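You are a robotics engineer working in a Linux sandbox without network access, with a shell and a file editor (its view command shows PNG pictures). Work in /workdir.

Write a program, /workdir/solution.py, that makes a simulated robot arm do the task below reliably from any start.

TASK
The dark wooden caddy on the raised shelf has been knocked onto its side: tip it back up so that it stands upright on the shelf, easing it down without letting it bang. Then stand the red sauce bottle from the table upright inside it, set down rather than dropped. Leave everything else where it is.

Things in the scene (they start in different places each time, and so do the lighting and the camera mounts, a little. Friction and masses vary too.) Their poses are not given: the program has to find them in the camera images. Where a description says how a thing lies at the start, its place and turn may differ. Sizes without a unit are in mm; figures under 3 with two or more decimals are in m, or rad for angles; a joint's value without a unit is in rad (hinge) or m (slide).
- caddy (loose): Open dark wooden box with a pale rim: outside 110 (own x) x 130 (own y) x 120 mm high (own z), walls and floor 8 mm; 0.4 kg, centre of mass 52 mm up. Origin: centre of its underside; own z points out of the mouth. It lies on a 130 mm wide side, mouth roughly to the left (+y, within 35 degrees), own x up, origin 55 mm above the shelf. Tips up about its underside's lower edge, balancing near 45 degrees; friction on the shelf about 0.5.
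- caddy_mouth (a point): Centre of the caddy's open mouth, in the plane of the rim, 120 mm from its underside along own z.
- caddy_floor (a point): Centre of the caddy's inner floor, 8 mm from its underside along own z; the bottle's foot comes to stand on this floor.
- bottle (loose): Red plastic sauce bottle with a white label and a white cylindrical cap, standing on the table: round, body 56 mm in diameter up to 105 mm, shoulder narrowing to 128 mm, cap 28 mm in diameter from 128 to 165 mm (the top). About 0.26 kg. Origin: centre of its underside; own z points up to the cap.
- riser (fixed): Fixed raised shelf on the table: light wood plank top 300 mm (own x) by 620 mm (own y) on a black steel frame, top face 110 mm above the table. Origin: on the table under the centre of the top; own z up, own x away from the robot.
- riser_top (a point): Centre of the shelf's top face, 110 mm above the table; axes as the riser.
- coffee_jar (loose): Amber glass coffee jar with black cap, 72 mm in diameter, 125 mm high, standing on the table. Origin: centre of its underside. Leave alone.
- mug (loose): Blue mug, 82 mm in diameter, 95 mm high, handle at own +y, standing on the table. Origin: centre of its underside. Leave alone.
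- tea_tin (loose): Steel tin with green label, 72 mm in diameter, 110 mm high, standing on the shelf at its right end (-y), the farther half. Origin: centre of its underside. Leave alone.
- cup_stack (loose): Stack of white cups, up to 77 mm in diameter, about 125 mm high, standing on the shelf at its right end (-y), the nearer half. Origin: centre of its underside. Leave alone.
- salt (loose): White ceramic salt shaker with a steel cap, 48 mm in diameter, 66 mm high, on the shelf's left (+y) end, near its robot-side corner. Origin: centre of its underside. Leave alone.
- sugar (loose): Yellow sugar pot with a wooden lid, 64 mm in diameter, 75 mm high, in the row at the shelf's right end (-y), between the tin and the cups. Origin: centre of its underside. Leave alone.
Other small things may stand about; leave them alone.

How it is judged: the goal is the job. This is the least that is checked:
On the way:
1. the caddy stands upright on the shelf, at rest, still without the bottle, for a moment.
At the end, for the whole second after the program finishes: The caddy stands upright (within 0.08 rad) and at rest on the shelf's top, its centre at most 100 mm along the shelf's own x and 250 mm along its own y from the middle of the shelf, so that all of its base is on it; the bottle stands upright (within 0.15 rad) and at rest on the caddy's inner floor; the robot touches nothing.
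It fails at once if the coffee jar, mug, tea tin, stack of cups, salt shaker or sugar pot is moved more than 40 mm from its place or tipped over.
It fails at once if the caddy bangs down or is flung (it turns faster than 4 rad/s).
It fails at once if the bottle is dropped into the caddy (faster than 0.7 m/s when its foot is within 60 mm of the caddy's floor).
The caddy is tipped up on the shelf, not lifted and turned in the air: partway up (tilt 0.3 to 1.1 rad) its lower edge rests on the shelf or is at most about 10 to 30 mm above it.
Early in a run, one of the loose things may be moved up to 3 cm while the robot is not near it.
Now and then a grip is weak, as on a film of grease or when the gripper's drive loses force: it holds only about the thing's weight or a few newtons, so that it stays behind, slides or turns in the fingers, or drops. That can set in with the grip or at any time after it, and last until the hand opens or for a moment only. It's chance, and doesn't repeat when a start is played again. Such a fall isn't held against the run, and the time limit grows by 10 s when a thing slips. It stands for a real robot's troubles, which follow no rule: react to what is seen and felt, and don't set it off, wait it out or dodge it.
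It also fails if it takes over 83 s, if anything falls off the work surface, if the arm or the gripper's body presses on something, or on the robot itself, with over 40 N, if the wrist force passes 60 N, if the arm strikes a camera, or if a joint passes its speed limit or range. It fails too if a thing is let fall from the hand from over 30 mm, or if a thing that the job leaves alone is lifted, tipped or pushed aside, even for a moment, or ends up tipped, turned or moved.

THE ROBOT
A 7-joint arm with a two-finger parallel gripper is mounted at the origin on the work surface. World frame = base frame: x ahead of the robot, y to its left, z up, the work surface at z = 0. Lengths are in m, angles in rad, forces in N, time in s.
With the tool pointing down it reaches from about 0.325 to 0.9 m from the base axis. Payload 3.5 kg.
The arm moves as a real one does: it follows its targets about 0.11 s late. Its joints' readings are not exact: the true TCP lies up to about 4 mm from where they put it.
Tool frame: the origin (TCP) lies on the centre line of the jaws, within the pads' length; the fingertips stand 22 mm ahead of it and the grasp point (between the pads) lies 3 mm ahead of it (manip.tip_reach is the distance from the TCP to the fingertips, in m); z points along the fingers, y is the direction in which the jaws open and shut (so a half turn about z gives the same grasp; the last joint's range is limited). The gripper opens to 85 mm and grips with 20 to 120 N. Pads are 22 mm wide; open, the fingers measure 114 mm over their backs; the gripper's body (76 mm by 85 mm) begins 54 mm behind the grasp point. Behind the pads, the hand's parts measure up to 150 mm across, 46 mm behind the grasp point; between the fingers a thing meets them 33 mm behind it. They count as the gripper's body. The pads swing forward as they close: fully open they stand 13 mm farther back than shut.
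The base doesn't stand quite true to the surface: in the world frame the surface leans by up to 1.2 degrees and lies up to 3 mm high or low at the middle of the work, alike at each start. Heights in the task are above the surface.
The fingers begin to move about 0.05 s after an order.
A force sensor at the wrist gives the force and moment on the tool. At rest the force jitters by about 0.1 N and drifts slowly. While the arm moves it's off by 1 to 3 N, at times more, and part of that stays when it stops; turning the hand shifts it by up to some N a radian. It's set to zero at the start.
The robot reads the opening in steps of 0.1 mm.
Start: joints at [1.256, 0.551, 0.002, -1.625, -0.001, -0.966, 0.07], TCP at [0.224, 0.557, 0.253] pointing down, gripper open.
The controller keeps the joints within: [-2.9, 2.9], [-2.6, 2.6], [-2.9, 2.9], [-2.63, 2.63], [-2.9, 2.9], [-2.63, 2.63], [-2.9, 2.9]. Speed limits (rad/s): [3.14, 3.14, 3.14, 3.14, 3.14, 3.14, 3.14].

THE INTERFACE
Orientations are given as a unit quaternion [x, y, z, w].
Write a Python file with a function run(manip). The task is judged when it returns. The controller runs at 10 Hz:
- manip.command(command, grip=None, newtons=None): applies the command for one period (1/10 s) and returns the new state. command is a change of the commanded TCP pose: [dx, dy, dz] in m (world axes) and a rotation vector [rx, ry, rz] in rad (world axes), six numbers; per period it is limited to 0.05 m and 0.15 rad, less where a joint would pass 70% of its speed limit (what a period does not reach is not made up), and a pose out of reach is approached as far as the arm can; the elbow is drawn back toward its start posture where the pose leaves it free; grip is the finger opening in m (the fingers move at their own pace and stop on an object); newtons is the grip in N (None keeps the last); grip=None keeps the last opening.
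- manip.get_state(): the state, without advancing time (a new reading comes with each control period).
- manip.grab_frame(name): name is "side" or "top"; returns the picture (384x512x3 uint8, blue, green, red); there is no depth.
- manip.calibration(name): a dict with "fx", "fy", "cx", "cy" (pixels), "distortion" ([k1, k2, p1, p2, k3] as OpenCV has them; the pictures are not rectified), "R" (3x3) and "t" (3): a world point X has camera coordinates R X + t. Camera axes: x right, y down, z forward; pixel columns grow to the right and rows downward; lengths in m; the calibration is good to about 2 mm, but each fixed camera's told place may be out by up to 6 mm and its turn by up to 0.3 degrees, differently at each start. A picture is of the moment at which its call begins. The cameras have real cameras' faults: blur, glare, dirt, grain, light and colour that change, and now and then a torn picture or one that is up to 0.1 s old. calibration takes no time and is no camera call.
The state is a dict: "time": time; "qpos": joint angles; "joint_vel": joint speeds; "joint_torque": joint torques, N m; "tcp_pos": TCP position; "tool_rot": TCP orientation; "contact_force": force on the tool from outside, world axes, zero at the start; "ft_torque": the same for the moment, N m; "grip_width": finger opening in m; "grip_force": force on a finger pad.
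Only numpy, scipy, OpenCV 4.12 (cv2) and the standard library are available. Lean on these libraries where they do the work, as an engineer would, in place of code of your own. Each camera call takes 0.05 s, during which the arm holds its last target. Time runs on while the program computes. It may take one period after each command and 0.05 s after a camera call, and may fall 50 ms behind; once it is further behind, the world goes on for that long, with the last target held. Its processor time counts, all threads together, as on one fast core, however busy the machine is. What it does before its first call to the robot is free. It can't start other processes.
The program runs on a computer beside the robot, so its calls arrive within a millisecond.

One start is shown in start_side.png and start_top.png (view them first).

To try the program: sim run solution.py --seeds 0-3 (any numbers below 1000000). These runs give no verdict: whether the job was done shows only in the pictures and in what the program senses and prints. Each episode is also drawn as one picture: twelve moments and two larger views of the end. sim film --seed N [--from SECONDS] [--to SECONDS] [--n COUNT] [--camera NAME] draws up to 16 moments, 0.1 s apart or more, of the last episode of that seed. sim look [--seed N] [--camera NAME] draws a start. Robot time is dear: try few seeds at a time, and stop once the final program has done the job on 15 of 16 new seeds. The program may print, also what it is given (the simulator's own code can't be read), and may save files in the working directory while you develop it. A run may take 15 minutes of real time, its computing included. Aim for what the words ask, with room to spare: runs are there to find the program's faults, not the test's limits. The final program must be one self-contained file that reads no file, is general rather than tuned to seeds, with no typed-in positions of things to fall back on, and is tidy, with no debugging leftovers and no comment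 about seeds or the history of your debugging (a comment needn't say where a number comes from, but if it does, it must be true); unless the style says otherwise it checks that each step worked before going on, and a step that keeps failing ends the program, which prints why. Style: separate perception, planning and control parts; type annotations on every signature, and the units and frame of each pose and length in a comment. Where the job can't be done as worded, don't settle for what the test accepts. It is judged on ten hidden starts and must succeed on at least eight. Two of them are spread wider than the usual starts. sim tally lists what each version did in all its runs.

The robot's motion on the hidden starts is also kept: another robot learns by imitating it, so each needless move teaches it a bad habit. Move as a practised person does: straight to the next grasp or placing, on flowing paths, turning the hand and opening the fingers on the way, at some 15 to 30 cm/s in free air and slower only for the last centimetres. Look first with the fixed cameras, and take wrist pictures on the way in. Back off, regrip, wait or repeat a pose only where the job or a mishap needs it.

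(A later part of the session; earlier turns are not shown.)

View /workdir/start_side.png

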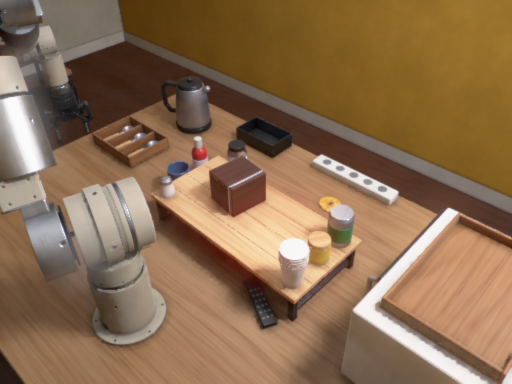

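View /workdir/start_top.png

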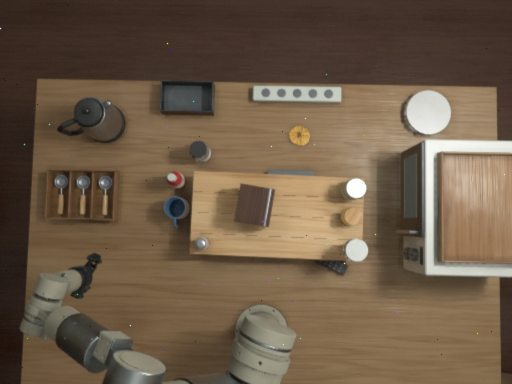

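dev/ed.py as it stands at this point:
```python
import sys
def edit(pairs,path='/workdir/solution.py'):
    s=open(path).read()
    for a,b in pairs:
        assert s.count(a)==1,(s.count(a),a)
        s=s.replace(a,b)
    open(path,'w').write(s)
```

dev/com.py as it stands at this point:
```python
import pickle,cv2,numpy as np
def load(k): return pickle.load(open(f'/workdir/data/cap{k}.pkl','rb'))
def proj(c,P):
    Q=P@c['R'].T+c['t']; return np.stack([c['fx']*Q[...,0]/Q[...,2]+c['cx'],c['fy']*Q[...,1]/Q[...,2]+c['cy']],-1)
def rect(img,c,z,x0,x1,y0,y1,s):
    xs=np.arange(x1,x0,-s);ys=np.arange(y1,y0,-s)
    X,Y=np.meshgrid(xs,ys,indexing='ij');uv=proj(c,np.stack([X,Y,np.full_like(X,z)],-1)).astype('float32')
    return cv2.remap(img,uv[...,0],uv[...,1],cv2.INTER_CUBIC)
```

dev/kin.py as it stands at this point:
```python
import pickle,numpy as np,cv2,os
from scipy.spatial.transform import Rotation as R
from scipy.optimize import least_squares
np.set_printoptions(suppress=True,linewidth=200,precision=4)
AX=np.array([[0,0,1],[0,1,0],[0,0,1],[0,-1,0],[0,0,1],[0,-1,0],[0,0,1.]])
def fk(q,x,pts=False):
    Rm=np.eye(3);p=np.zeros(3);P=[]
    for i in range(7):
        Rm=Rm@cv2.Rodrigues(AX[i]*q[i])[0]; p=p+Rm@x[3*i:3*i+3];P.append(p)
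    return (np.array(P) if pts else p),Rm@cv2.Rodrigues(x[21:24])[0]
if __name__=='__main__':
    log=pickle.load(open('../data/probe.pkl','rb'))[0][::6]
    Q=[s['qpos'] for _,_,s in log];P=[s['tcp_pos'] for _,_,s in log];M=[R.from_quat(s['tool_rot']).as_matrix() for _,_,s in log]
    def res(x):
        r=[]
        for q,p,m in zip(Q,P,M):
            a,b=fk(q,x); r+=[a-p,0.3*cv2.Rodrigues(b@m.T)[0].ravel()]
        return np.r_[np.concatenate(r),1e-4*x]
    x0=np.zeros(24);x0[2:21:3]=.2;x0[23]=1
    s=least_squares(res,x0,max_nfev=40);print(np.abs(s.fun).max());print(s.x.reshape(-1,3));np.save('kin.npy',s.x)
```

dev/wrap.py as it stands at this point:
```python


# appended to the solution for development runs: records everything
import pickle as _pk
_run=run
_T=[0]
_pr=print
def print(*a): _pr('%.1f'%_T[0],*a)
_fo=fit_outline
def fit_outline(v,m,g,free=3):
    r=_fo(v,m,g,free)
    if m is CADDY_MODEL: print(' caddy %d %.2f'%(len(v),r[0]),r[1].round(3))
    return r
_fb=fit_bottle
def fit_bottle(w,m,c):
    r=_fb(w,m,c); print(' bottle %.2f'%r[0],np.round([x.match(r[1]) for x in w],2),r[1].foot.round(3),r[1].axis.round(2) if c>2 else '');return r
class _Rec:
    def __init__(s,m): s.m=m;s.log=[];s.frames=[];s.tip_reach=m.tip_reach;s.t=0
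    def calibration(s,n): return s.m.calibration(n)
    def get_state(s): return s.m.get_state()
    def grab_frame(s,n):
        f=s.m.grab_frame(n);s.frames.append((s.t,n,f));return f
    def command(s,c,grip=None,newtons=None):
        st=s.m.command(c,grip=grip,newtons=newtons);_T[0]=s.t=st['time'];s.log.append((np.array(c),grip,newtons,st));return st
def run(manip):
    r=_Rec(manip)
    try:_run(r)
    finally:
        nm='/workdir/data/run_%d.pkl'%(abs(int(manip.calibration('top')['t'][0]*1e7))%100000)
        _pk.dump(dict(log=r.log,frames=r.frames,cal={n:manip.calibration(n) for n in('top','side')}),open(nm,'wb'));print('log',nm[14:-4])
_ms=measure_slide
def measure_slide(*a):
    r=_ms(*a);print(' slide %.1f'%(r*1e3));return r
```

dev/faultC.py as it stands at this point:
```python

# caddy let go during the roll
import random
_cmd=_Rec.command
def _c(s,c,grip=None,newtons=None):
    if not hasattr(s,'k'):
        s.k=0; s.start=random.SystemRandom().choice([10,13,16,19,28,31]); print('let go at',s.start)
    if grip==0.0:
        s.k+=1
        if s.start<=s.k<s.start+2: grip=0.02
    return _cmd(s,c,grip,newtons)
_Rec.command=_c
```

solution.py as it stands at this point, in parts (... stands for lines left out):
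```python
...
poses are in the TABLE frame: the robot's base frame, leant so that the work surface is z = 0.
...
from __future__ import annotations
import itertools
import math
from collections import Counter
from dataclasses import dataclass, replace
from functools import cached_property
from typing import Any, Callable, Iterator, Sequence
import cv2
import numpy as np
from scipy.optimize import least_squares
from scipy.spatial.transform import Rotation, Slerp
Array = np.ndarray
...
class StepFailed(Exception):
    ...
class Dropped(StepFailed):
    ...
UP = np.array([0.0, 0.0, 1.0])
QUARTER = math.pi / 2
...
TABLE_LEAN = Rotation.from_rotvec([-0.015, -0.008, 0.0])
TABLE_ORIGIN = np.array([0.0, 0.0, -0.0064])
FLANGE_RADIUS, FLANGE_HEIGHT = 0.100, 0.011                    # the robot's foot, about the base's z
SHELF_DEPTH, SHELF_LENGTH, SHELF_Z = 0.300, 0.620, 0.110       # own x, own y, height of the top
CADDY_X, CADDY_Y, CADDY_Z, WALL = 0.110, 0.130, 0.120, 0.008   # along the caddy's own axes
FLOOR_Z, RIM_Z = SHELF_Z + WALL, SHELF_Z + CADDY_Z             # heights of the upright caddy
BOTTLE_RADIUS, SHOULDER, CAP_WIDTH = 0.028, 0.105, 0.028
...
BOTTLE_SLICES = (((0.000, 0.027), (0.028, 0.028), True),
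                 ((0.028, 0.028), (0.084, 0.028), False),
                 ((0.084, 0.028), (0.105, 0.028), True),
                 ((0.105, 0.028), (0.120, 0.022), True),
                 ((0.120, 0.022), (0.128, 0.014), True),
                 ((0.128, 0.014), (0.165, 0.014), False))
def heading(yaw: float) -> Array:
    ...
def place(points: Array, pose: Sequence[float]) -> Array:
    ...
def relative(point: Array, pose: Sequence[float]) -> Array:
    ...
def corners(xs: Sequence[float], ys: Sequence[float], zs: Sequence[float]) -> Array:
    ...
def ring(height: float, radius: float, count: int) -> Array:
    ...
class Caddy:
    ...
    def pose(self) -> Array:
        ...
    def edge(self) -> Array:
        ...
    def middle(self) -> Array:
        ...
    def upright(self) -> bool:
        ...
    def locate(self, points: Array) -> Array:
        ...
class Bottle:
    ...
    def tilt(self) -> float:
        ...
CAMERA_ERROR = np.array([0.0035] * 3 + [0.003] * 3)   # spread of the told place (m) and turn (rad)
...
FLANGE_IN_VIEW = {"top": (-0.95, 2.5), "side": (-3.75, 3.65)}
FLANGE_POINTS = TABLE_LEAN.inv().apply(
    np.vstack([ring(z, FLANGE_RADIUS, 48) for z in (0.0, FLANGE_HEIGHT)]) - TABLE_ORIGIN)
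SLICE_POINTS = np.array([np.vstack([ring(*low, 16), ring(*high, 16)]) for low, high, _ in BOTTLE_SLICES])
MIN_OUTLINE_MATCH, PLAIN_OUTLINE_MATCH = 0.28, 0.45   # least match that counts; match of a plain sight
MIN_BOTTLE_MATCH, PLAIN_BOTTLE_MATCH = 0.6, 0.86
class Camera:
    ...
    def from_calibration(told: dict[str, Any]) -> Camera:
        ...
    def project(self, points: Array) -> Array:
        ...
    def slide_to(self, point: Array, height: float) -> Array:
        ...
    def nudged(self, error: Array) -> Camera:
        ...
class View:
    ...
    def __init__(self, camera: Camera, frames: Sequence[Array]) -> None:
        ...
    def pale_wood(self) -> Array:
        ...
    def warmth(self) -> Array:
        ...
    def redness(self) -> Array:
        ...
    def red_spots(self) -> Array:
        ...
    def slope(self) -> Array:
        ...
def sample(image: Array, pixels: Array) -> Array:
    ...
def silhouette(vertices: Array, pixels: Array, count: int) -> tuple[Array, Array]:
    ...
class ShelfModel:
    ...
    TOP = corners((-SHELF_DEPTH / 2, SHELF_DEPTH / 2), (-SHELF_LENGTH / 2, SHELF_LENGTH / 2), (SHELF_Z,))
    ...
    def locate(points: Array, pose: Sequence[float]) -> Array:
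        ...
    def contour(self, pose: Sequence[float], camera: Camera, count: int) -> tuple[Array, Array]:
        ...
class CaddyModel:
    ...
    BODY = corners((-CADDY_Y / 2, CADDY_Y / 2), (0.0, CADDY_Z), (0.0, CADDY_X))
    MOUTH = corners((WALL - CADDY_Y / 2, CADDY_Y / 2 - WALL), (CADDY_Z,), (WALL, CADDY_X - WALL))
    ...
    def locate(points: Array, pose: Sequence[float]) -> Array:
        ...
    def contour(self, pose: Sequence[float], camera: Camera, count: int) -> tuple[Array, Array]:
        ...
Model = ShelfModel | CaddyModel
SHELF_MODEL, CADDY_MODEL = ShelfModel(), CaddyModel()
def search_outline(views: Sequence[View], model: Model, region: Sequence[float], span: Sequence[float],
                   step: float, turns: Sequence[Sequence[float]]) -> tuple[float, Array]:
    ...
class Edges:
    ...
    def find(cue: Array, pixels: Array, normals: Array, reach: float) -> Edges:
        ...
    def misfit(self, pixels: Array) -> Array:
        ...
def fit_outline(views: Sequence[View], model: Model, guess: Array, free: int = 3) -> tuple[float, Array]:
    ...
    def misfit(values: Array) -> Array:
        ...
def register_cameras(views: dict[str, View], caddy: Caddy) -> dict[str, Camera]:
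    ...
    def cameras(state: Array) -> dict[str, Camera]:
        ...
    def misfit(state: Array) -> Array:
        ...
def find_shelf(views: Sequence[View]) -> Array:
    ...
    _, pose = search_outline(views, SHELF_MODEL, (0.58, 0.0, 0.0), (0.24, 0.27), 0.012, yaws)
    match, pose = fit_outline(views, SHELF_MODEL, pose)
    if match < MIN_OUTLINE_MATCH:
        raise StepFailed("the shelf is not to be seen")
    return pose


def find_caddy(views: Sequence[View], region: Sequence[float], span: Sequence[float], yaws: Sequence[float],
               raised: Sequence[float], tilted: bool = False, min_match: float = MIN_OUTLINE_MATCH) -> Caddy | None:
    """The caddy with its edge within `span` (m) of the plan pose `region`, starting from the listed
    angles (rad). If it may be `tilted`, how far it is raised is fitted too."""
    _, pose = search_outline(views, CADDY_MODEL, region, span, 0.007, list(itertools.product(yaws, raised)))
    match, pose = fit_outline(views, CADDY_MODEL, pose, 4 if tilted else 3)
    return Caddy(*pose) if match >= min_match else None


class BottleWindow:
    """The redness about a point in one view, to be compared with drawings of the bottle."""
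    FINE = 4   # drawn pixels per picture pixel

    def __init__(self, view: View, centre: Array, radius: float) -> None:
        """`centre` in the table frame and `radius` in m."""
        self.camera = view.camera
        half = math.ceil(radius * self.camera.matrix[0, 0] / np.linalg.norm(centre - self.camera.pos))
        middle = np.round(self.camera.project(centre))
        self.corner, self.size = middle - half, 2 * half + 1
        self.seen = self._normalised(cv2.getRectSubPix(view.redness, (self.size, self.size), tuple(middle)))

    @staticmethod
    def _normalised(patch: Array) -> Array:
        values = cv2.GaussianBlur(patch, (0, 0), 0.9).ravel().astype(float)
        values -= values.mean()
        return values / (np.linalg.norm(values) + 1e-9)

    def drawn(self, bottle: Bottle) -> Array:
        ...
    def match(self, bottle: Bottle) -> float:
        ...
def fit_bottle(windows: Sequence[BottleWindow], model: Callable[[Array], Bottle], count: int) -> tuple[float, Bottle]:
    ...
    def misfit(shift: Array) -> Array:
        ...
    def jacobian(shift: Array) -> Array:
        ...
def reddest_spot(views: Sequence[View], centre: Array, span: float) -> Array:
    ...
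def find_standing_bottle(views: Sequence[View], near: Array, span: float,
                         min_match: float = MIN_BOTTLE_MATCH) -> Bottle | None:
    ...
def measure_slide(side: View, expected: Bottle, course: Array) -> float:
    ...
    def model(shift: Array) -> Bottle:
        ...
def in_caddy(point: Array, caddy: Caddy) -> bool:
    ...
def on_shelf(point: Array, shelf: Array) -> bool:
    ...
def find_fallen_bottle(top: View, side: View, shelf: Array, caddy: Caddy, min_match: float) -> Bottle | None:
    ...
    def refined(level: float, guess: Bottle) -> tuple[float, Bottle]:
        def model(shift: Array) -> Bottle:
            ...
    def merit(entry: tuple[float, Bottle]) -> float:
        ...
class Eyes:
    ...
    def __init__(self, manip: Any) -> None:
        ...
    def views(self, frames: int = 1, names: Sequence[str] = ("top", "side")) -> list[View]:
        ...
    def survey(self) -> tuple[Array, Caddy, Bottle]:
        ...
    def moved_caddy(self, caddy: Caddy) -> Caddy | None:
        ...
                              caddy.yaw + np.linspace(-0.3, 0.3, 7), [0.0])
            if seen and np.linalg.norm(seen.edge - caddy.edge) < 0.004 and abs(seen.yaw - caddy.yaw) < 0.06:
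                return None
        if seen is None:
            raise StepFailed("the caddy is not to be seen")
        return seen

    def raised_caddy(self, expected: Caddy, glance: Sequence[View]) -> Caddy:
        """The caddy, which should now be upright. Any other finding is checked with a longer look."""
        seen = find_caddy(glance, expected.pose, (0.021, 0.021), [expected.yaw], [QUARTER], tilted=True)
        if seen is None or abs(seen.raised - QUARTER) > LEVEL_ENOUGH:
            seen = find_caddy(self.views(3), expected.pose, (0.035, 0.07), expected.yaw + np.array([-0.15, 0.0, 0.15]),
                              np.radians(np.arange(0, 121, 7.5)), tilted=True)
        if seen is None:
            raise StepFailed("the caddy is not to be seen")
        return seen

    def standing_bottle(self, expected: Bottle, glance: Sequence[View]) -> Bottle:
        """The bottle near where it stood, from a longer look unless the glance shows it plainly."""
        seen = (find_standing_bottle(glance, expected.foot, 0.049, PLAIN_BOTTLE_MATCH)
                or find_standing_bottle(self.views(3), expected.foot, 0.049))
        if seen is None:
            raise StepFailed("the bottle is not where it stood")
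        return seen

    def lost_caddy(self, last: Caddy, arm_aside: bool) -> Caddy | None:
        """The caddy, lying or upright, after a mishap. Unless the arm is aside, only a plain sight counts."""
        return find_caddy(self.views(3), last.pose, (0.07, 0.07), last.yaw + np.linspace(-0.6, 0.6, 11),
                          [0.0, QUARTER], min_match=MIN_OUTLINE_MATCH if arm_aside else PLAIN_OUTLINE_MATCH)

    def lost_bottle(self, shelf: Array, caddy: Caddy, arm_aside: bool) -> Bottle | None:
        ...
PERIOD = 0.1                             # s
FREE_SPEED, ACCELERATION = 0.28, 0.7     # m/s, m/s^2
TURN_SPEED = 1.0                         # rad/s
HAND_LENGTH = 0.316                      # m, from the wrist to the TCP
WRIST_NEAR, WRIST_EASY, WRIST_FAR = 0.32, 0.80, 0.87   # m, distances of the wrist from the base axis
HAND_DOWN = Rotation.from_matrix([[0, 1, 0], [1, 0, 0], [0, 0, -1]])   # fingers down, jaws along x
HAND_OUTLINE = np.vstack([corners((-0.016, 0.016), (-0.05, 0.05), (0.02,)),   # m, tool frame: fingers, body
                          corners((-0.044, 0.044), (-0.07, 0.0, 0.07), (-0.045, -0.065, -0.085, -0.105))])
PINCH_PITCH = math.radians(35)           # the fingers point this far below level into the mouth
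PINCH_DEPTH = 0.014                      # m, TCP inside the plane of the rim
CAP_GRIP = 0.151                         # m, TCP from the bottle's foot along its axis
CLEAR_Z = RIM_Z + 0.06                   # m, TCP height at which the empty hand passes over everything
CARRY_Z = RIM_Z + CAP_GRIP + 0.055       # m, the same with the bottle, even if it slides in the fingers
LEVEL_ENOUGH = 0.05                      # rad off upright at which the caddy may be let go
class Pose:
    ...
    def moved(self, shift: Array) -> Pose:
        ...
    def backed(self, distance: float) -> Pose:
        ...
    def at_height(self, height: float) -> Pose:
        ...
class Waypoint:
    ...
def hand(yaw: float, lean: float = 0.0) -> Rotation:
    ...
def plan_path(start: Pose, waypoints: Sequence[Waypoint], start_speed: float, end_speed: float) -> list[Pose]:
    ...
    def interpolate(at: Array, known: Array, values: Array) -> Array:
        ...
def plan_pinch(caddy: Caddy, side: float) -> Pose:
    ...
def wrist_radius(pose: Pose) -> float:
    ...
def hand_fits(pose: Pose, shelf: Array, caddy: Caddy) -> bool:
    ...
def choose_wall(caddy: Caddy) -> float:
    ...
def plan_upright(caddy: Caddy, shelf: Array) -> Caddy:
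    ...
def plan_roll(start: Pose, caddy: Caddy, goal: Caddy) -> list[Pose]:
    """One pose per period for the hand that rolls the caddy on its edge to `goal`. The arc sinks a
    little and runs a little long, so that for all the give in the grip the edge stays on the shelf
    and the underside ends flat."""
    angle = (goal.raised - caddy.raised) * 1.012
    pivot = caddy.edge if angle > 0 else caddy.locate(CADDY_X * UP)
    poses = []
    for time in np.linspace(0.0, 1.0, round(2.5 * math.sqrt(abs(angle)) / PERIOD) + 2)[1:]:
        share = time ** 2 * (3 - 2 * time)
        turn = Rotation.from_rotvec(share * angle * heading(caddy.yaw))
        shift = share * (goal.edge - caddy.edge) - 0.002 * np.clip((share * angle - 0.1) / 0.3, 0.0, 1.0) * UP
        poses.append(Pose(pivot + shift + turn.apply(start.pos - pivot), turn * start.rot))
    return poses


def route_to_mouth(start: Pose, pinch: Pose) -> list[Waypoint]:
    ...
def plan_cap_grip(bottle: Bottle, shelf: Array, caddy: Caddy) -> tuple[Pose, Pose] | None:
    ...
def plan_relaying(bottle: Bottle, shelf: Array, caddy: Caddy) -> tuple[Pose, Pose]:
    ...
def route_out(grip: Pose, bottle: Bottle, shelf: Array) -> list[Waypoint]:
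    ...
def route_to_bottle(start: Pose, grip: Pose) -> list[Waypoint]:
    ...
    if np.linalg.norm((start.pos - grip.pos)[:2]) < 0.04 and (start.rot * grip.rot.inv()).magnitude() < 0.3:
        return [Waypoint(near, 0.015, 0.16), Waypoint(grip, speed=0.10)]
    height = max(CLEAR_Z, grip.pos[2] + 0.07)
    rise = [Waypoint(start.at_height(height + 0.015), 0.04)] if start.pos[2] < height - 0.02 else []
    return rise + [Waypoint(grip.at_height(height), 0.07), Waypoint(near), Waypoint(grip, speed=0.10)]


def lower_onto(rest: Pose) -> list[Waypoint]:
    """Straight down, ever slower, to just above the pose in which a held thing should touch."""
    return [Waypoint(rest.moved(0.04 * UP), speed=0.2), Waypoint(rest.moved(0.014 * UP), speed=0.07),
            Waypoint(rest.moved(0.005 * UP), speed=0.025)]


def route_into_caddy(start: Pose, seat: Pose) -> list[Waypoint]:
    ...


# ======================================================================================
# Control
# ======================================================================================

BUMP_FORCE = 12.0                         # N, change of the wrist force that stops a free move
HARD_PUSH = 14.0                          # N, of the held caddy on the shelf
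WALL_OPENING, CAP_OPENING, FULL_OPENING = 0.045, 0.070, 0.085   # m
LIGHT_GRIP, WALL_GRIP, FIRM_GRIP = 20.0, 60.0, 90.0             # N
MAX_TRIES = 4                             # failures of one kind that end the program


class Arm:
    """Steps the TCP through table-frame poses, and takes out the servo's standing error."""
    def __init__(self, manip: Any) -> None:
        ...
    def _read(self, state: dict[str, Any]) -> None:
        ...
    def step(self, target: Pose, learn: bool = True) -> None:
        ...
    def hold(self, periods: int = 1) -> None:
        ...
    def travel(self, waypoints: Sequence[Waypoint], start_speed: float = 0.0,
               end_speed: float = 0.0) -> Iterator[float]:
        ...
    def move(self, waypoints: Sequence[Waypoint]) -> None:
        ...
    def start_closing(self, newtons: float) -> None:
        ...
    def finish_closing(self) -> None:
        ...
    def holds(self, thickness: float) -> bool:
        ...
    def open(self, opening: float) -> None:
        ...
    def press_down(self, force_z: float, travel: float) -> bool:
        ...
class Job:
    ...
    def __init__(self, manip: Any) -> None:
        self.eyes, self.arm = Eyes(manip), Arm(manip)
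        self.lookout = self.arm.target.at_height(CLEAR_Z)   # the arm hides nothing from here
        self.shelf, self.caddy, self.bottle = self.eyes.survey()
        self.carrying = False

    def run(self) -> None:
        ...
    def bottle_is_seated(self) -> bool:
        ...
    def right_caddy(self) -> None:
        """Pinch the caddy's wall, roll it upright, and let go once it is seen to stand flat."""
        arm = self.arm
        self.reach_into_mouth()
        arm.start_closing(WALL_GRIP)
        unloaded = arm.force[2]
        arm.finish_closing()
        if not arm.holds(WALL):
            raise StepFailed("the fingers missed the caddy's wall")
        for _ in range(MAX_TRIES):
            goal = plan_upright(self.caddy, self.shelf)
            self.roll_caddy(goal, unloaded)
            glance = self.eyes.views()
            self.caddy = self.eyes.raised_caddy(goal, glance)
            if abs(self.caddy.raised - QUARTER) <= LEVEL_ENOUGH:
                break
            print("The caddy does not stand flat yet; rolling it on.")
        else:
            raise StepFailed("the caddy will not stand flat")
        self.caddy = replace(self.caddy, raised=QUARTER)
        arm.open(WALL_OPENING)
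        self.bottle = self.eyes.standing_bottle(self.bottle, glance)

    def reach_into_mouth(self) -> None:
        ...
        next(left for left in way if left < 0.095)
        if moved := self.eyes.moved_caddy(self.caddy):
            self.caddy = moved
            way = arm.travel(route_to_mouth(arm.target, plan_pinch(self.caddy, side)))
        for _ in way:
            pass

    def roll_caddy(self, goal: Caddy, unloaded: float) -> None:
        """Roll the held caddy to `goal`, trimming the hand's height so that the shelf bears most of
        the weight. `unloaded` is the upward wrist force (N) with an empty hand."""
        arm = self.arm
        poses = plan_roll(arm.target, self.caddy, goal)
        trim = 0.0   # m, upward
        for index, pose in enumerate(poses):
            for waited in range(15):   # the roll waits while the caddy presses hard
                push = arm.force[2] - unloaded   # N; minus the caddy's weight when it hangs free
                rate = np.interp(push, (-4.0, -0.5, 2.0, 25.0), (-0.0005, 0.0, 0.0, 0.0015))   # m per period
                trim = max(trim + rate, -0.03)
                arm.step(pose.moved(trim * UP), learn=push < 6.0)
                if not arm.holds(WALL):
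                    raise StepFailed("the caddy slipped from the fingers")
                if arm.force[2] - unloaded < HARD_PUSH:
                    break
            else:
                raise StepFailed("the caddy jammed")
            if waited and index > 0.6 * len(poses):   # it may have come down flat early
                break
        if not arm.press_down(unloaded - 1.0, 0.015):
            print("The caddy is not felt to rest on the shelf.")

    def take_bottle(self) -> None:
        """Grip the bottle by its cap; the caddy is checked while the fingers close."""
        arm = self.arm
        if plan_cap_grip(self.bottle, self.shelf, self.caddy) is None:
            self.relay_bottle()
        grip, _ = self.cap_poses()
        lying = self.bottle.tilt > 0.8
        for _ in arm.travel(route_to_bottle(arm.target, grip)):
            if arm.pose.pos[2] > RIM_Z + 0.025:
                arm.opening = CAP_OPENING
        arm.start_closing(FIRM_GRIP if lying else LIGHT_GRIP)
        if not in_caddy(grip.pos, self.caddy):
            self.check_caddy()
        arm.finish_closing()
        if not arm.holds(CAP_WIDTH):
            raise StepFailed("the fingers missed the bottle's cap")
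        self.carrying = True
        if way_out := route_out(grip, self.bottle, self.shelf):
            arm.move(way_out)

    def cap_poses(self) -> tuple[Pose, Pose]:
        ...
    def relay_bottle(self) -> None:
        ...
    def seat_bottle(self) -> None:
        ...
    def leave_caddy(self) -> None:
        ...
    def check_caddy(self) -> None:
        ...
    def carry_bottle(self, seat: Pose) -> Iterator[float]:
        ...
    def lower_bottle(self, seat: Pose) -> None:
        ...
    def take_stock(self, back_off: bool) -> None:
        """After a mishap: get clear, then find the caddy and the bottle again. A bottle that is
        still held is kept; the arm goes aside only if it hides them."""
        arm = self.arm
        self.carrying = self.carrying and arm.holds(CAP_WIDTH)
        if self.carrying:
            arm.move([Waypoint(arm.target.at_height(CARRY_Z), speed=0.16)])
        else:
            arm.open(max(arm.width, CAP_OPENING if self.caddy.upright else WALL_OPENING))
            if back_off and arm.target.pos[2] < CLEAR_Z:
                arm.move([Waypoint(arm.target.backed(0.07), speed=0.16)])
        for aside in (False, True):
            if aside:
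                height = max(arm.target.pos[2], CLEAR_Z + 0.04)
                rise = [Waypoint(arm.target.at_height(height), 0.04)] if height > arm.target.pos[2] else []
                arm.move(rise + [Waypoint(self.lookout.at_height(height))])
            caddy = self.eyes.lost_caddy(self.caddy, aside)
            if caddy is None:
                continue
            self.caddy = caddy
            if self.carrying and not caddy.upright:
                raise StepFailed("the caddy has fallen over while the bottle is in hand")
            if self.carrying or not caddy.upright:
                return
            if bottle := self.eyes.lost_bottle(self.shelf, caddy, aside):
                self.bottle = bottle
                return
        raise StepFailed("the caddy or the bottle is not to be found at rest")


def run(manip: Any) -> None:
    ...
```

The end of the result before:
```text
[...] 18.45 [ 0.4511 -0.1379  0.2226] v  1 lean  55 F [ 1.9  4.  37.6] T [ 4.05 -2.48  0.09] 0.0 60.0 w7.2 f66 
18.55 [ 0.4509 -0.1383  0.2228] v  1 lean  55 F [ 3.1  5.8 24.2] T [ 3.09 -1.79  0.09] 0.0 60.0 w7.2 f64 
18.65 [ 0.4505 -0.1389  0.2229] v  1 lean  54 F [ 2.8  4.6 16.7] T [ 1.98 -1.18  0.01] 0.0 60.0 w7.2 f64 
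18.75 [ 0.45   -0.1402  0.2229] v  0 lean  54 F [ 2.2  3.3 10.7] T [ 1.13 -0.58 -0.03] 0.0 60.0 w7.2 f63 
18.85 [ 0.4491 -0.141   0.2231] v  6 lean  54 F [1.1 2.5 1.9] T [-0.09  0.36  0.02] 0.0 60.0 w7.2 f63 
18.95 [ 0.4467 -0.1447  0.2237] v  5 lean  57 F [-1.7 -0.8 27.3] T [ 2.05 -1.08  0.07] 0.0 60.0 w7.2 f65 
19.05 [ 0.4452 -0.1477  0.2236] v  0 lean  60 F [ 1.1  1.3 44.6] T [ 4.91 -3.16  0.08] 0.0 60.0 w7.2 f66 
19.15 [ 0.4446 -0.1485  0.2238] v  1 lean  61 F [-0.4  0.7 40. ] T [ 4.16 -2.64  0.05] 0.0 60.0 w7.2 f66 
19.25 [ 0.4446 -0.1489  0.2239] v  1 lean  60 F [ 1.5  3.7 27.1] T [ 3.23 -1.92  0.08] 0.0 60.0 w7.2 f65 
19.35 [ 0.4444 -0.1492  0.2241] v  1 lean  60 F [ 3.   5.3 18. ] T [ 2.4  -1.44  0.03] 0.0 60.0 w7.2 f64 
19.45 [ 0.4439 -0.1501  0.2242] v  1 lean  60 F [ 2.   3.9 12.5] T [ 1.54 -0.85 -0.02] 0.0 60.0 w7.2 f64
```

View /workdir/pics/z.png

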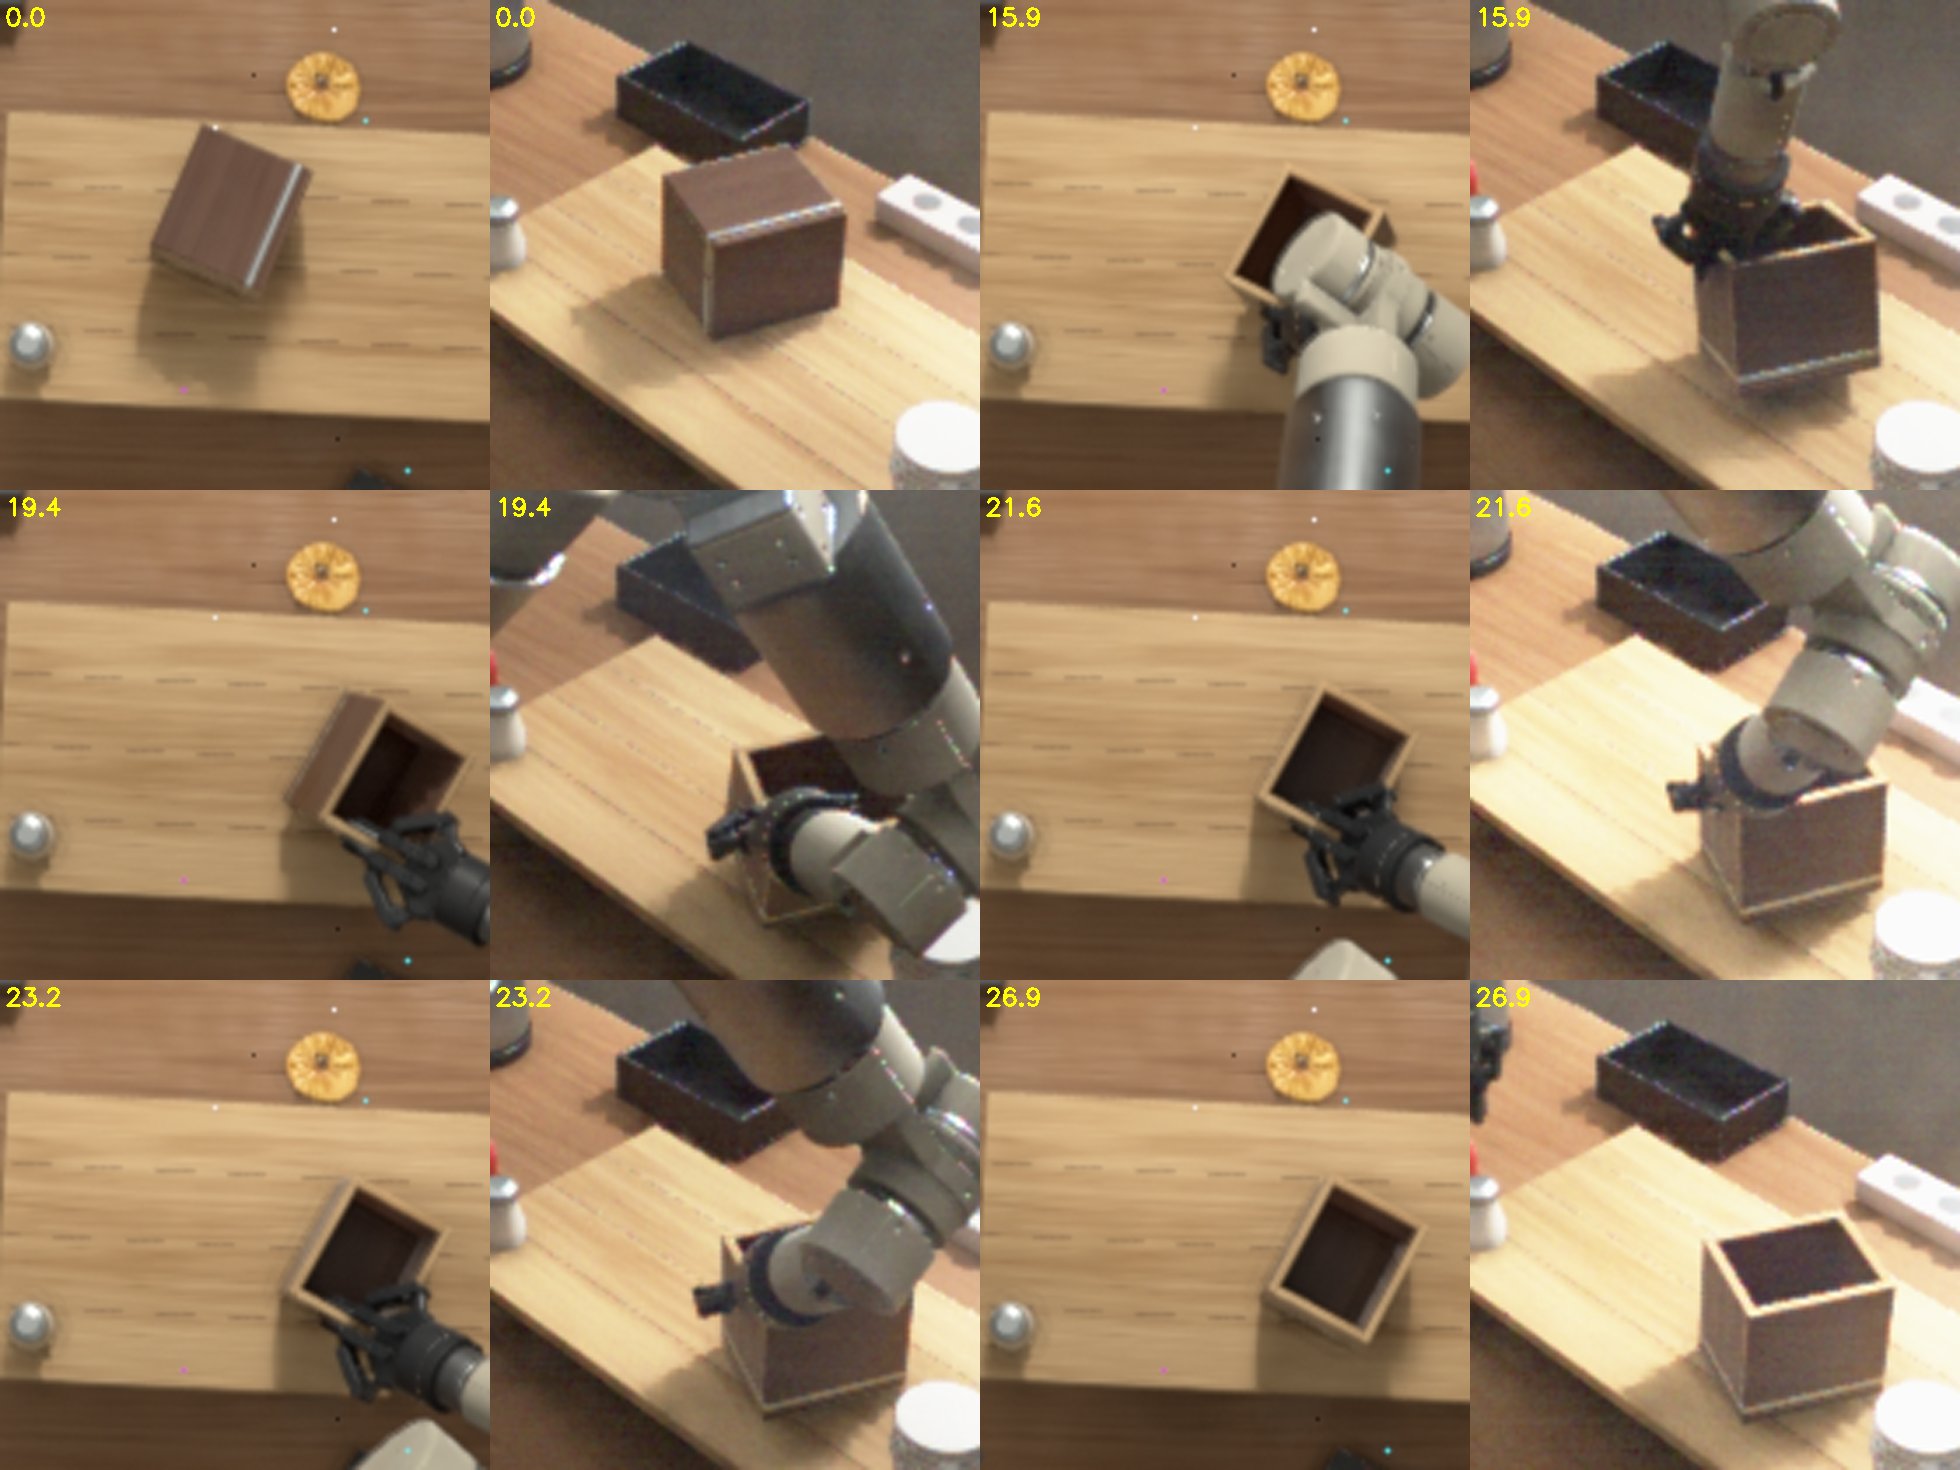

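```bash
cd /workdir/dev; cat > e7.py <<'E'
from ed import edit
s=open('/workdir/solution.py').read()
def span(a,b): return s[s.index(a):s.index(b)]
edit([
(span('def find_caddy','class BottleWindow'),'''def find_caddy(views: Sequence[View], region: Sequence[float], span: Sequence[float], yaws: Sequence[float],
               raised: Sequence[float], min_match: float = MIN_OUTLINE_MATCH) -> Caddy | None:
    """The caddy, raised by one of the listed angles and turned near one of the listed yaws (rad),
    with its edge within `span` (m) of the plan pose `region`."""
    _, pose = search_outline(views, CADDY_MODEL, region, span, 0.007, list(itertools.product(yaws, raised)))
    match, pose = fit_outline(views, CADDY_MODEL, pose)
    return Caddy(*pose) if match >= min_match else None


def find_held_caddy(views: Sequence[View], expected: Caddy, slips: Sequence[float]) -> Caddy | None:
    """The caddy in the fingers, which fix its bearing and its place along the edge but may have let
    it turn. The fit starts from each of `slips` (rad, added to how far it should be raised)."""
    fits = []
    for slip in slips:
        _, pose = search_outline(views, CADDY_MODEL, expected.pose, (0.0, 0.02 + 0.12 * abs(slip)), 0.004,
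                                 [(expected.yaw, expected.raised + slip)])
        fits.append(fit_outline(views, CADDY_MODEL, pose, free=4))
    match, pose = max(fits, key=lambda entry: entry[0])
    return Caddy(*pose) if match >= MIN_OUTLINE_MATCH else None


'''),
(span('    def raised_caddy','    def standing_bottle'),'''    def rolled_caddy(self, expected: Caddy, glance: Sequence[View]) -> Caddy:
        """The held caddy after a roll. Unless the glance shows it upright, a longer look decides."""
        seen = find_held_caddy(glance, expected, [0.0])
        if seen is None or abs(seen.raised - QUARTER) > LEVEL_ENOUGH:
            seen = find_held_caddy(self.views(3), expected, np.linspace(-0.6, 0.36, 9))
        if seen is None:
            raise StepFailed("the caddy is not to be seen")
        return seen

'''),
('''[0.0, QUARTER], min_match=MIN''','''[0.0, QUARTER], MIN'''),
('''        shift = share * (goal.edge - caddy.edge) - 0.002 * np.clip((share * angle - 0.1) / 0.3, 0.0, 1.0) * UP
''','''        sink = np.interp(share * angle, (0.1, 0.4, 0.9, 1.35), (0.0, 0.002, 0.002, 0.0007))
        shift = share * (goal.edge - caddy.edge) - sink * UP
'''),
('''            goal = plan_upright(self.caddy, self.shelf)
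            self.roll_caddy(goal, unloaded)
            glance = self.eyes.views()
            self.caddy = self.eyes.raised_caddy(goal, glance)
''','''            expected = self.roll_caddy(plan_upright(self.caddy, self.shelf), unloaded)
            glance = self.eyes.views()
            self.caddy = self.eyes.rolled_caddy(expected, glance)
'''),
(span('    def roll_caddy','    def take_bottle'),'''    def roll_caddy(self, goal: Caddy, unloaded: float) -> Caddy:
        """Roll the held caddy toward `goal`, trimming the hand's height so that the shelf bears most
        of the weight, and return where it should now be. `unloaded` is the upward wrist force (N)
        with an empty hand."""
        arm, start = self.arm, self.arm.target
        trim = 0.0   # m, upward
        for pose in plan_roll(start, self.caddy, goal):
            for waited in range(15):   # the roll waits while the caddy presses hard
                push = arm.force[2] - unloaded   # N; minus the caddy's weight when it hangs free
                trim = max(trim + np.interp(push, TRIM_PUSHES, TRIM_RATES), -0.03)
                arm.step(pose.moved(trim * UP), learn=push < 6.0)
                if not arm.holds(WALL):
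                    raise StepFailed("the caddy slipped from the fingers")
                if arm.force[2] - unloaded < HARD_PUSH:
                    break
            else:
                raise StepFailed("the caddy jammed")
            raised = self.caddy.raised + (pose.rot * start.rot.inv()).as_rotvec() @ heading(goal.yaw)
            if waited and raised > 1.0:   # it may have come down flat early
                break
        arm.press_down(unloaded - 1.0, 0.015)
        return replace(goal, raised=raised)

'''),
('''HARD_PUSH = 14.0                          # N, of the held caddy on the shelf
''','''HARD_PUSH = 18.0                          # N, of the held caddy on the shelf
TRIM_PUSHES = (-4.0, -0.5, 2.0, 10.0, 25.0)         # N, upward on the hand that rolls the caddy,
TRIM_RATES = (-0.0005, 0.0, 0.0, 0.0007, 0.0015)    # and how fast the hand gives way, m per period
'''),
(span('        for aside in (False, True):','            caddy = self.eyes.lost_caddy'),'''        viewpoints = [arm.target, self.lookout]
        if not self.caddy.upright:
            viewpoints.insert(1, plan_pinch(self.caddy, choose_wall(self.caddy)).backed(0.09).moved(0.05 * UP))
        for index, viewpoint in enumerate(viewpoints):
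            if index:
                arm.move(route_aside(arm.target, viewpoint))
            aside = viewpoint is self.lookout
'''),
('''def lower_onto(''','''def route_aside(start: Pose, viewpoint: Pose) -> list[Waypoint]:
    """To above `viewpoint`, never descending, so that a held bottle stays clear too."""
    height = max(start.pos[2], viewpoint.pos[2])
    rise = [Waypoint(start.at_height(height), 0.04)] if height > start.pos[2] + 0.02 else []
    return rise + [Waypoint(viewpoint.at_height(height))]


def lower_onto('''),
('self.arm.target.at_height(CLEAR_Z)   # the arm','self.arm.target.at_height(CLEAR_Z + 0.02)   # the arm'),
])
E
python3 e7.py; sed -i 's/^def fit_outline(v,m,g,free=3)/def fit_outline(v,m,g,free=3)/' wrap.py
cat > t3.py <<'E'
import sys,pickle;sys.path.insert(0,'..')
from solution import *
d=pickle.load(open('../data/run_65282.pkl','rb'))
class M:
    def __init__(s,t): s.F={n:[f for tt,nn,f in d['frames'] if nn==n and abs(tt-t)<.06] for n in('top','side')}
    def calibration(s,n): return d['cal'][n]
    def grab_frame(s,n): return s.F[n].pop(0)
e=Eyes(M(0));e.survey()
for t,x,y,r in((15.9,.554,-.091,1.29),(19.4,.545,-.105,1.93),(21.6,.54,-.108,1.57),(23.2,.538,-.11,1.57)):
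    e._manip=M(t);g=e.views();print(t,e.rolled_caddy(Caddy(x,y,-.483,r),g).pose.round(3))
E
python3 t3.py; cd ..; cat solution.py dev/wrap.py dev/faultC.py > dev/try.py; sed -i 's/choice(\[10,13,16,19,28,31\])/choice([13,17,21,25,29])/' dev/try.py; sim run dev/try.py --seeds 31-34 > dev/out.txt; grep -v -e printed -e '0\.0  ' -e bottle.0 dev/out.txt
```

```text
15.9 [ 0.55  -0.103 -0.508  1.208]
19.4 [ 0.54  -0.108 -0.499  1.889]
21.6 [ 0.538 -0.111 -0.488  1.476]
23.2 [ 0.536 -0.116 -0.5    1.538]
seed 31: ran (22.85 s, 0.3 s of it while the program computed)
  peaks (forces smoothed over 0.04 s; joint_speed as a share of its limit): {'wrist_N': 6.18, 'joint_speed': 0.43}
    0.0 let go at 25
    2.9  caddy 1 0.69 [ 0.478 -0.079 -0.389  0.   ]
    6.2 Trying again: the caddy slipped from the fingers.
    7.0  caddy 2 0.37 [ 0.472 -0.071 -0.107  1.571]
    8.9  caddy 2 0.71 [ 0.471 -0.071 -0.107  1.571]
    12.3  caddy 2 0.69 [ 0.472 -0.072 -0.112  1.571]
    15.4  caddy 2 0.60 [ 0.472 -0.072 -0.111  1.571]
    18.4  slide -10.1
    21.5 Done: the bottle stands in the upright caddy.
    21.5 log run_71579
seed 32: ran (16.91 s, 0.06 s of it while the program computed)
  peaks (forces smoothed over 0.04 s; joint_speed as a share of its limit): {'wrist_N': 9.15, 'joint_speed': 0.3}
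    0.0 let go at 21
    2.6  caddy 1 0.64 [ 0.493 -0.055  0.006  0.   ]
    5.5 Trying again: the caddy slipped from the fingers.
    6.3  caddy 2 0.65 [ 0.487 -0.004  0.493  1.571]
    9.8  caddy 2 0.70 [ 0.487 -0.004  0.491  1.571]
    12.4  slide -3.4
    15.6 Done: the bottle stands in the upright caddy.
    15.6 log run_2779
seed 33: ran (21.77 s, 0.12 s of it while the program computed)
  peaks (forces smoothed over 0.04 s; joint_speed as a share of its limit): {'wrist_N': 6.39, 'joint_speed': 0.4}
    0.0 let go at 25
    2.5  caddy 1 0.67 [ 0.48  -0.017 -0.108  0.   ]
    5.8 Trying again: the caddy slipped from the fingers.
    6.6  caddy 2 0.41 [ 0.475 -0.009  0.115  1.571]
    8.5  caddy 2 0.70 [ 0.474 -0.01   0.111  1.571]
    11.4  caddy 2 0.70 [ 0.474 -0.01   0.112  1.571]
    14.5  caddy 2 0.72 [ 0.474 -0.01   0.112  1.571]
    17.3  slide -6.5
    20.4 Done: the bottle stands in the upright caddy.
    20.4 log run_15897
seed 34: ran (23.29 s, 0.09 s of it while the program computed)
  peaks (forces smoothed over 0.04 s; joint_speed as a share of its limit): {'wrist_N': 10.3, 'joint_speed': 0.4}
    0.0 let go at 17
    2.5  caddy 1 0.72 [ 0.486 -0.062  0.26   0.   ]
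    5.0 Trying again: the caddy slipped from the fingers.
    5.8  caddy 2 0.63 [ 0.485 -0.056  0.207  0.   ]
    7.1  caddy 1 0.73 [ 0.484 -0.055  0.203  0.   ]
    11.7  caddy 2 0.59 [ 0.486 -0.059  0.211  1.577]
    15.6  caddy 2 0.72 [ 0.486 -0.06   0.212  1.571]
    18.7  slide -6.3
    21.9 Done: the bottle stands in the upright caddy.
    21.9 log run_6228
seed 31 drawn, picture: /workdir/pics/film_65_31.png
seed 32 drawn, picture: /workdir/pics/film_65_32.png
seed 33 drawn, picture: /workdir/pics/film_65_33.png
seed 34 drawn, picture: /workdir/pics/film_65_34.png
4 run
```

```bash
cd /workdir/dev; cat > t4.py <<'E'
import sys;sys.path.insert(0,'..')
from com import load
from solution import *
from kin import fk
X=np.load('kin.npy');q0=np.array([1.256,0.551,0.002,-1.625,-0.001,-0.966,0.07])
class M:
    def __init__(s,d): s.d=d;s.i=0
    def calibration(s,n): return s.d['cal'][n]
    def grab_frame(s,n): s.i+=1;return s.d[n][s.i%3]
o=[]
for k in range(24):
    e=Eyes(M(load(k)));sh,c,b=e.survey();v=e.views(3);mid=c.locate(np.array([0,.06,0]))
    ms=[fit_outline(v,CADDY_MODEL,c.pose)[0]]
    for dy in(QUARTER,-QUARTER):
        ed=mid-0.06*heading(c.yaw+dy+QUARTER);ms.append(fit_outline(v,CADDY_MODEL,np.array([*ed[:2],c.yaw+dy,0]))[0])
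    o.append((round(wrist_radius(plan_pinch(c,-1)),2),round(ms[0]-max(ms[1:]),2)))
print(o)
def ik(p,q):
    for i in range(40):
        a,Rm=fk(q,X);e=np.r_[p.pos-a,(p.rot*Rotation.from_matrix(Rm).inv()).as_rotvec()]
        if np.abs(e).max()<2e-4 and i>2:break
        J=np.array([np.r_[(f:=fk(q+d,X))[0]-a,cv2.Rodrigues(f[1]@Rm.T)[0].ravel()]/1e-4 for d in 1e-4*np.eye(7)]).T
        P=J.T@np.linalg.inv(J@J.T+1e-4*np.eye(6));q=q+np.clip(P@e+(np.eye(7)-P@J)@(q0-q)*.03,-.3,.3)
    return q,np.linalg.norm(e[:3])
for cx,cy,yaw in((.66,.05,-.55),(.70,.1,-.6),(.72,.1,-.6),(.74,.1,-.6),(.74,-.05,-.7),(.72,.1,0),(.40,.1,.6),(.40,-.15,.6),(.40,-.15,-.6),(.38,0,0)):
    ed=np.array([cx,cy,0])-0.06*heading(yaw+QUARTER);c=Caddy(*ed[:2],yaw,0);p=plan_pinch(c,choose_wall(c))
    path=plan_path(Pose(np.array([.224,.557,.253]),hand(-.383)),route_to_mouth(Pose(np.array([.224,.557,.253]),hand(0)),p),0,0)
    path+=plan_roll(p,c,replace(c,raised=QUARTER));q=q0;Q=[];E=[]
    for s in path: q,e=ik(s,q);Q.append(q);E.append(e)
    Q=np.array(Q);print(cx,cy,yaw,'r %.2f max %.2f min %.2f err %.3f dq %.2f'%(wrist_radius(p),max(map(wrist_radius,path)),min(map(wrist_radius,path)),max(E),np.abs(np.diff(Q,axis=0)).max()),'q4',Q[:,3].min().round(2),Q[:,3].max().round(2),'q6',Q[:,5].min().round(2),Q[:,5].max().round(2),'q7',np.abs(Q[:,6]).max().round(2))
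E
OMP_NUM_THREADS=1 python3 t4.py
```

```text
[(0.53, 0.09), (0.79, 0.07), (0.58, 0.07), (0.69, 0.07), (0.69, 0.07), (0.61, 0.1), (0.63, 0.1), (0.66, 0.08), (0.57, 0.1), (0.5, 0.08), (0.48, 0.08), (0.64, 0.12), (0.65, 0.11), (0.79, 0.09), (0.48, 0.11), (0.53, 0.11), (0.69, 0.21), (0.51, 0.11), (0.54, 0.09), (0.45, 0.05), (0.61, 0.12), (0.75, 0.04), (0.59, 0.05), (0.79, 0.1)]
0.66 0.05 -0.55 r 0.84 max 0.89 min 0.48 err 0.000 dq 0.10 q4 -1.95 -0.64 q6 -2.12 -0.69 q7 1.99
0.7 0.1 -0.6 r 0.91 max 0.96 min 0.49 err 0.053 dq 0.66 q4 -1.95 -0.37 q6 -2.66 -0.59 q7 1.82
0.72 0.1 -0.6 r 0.93 max 0.98 min 0.51 err 0.143 dq 0.75 q4 -1.91 -0.36 q6 -2.78 -0.59 q7 1.76
0.74 0.1 -0.6 r 0.94 max 0.99 min 0.53 err 0.154 dq 0.80 q4 -1.88 -0.35 q6 -2.75 -0.6 q7 1.69
0.74 -0.05 -0.7 r 0.92 max 0.96 min 0.55 err 0.078 dq 0.71 q4 -1.79 -0.34 q6 -2.67 -0.71 q7 1.79
0.72 0.1 0 r 0.77 max 0.80 min 0.60 err 0.000 dq 0.08 q4 -1.64 -1.11 q6 -1.7 -0.96 q7 1.95
0.4 0.1 0.6 r 0.48 max 0.63 min 0.45 err 0.000 dq 0.14 q4 -2.19 -1.63 q6 -1.33 -0.62 q7 2.35
0.4 -0.15 0.6 r 0.31 max 0.72 min 0.31 err 0.000 dq 0.38 q4 -2.61 -1.39 q6 -1.54 -0.23 q7 2.54
0.4 -0.15 -0.6 r 0.63 max 0.66 min 0.48 err 0.000 dq 0.12 q4 -1.95 -1.56 q6 -1.53 -0.77 q7 2.35
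0.38 0 0 r 0.54 max 0.62 min 0.44 err 0.000 dq 0.13 q4 -2.1 -1.63 q6 -1.47 -0.69 q7 2.41
```

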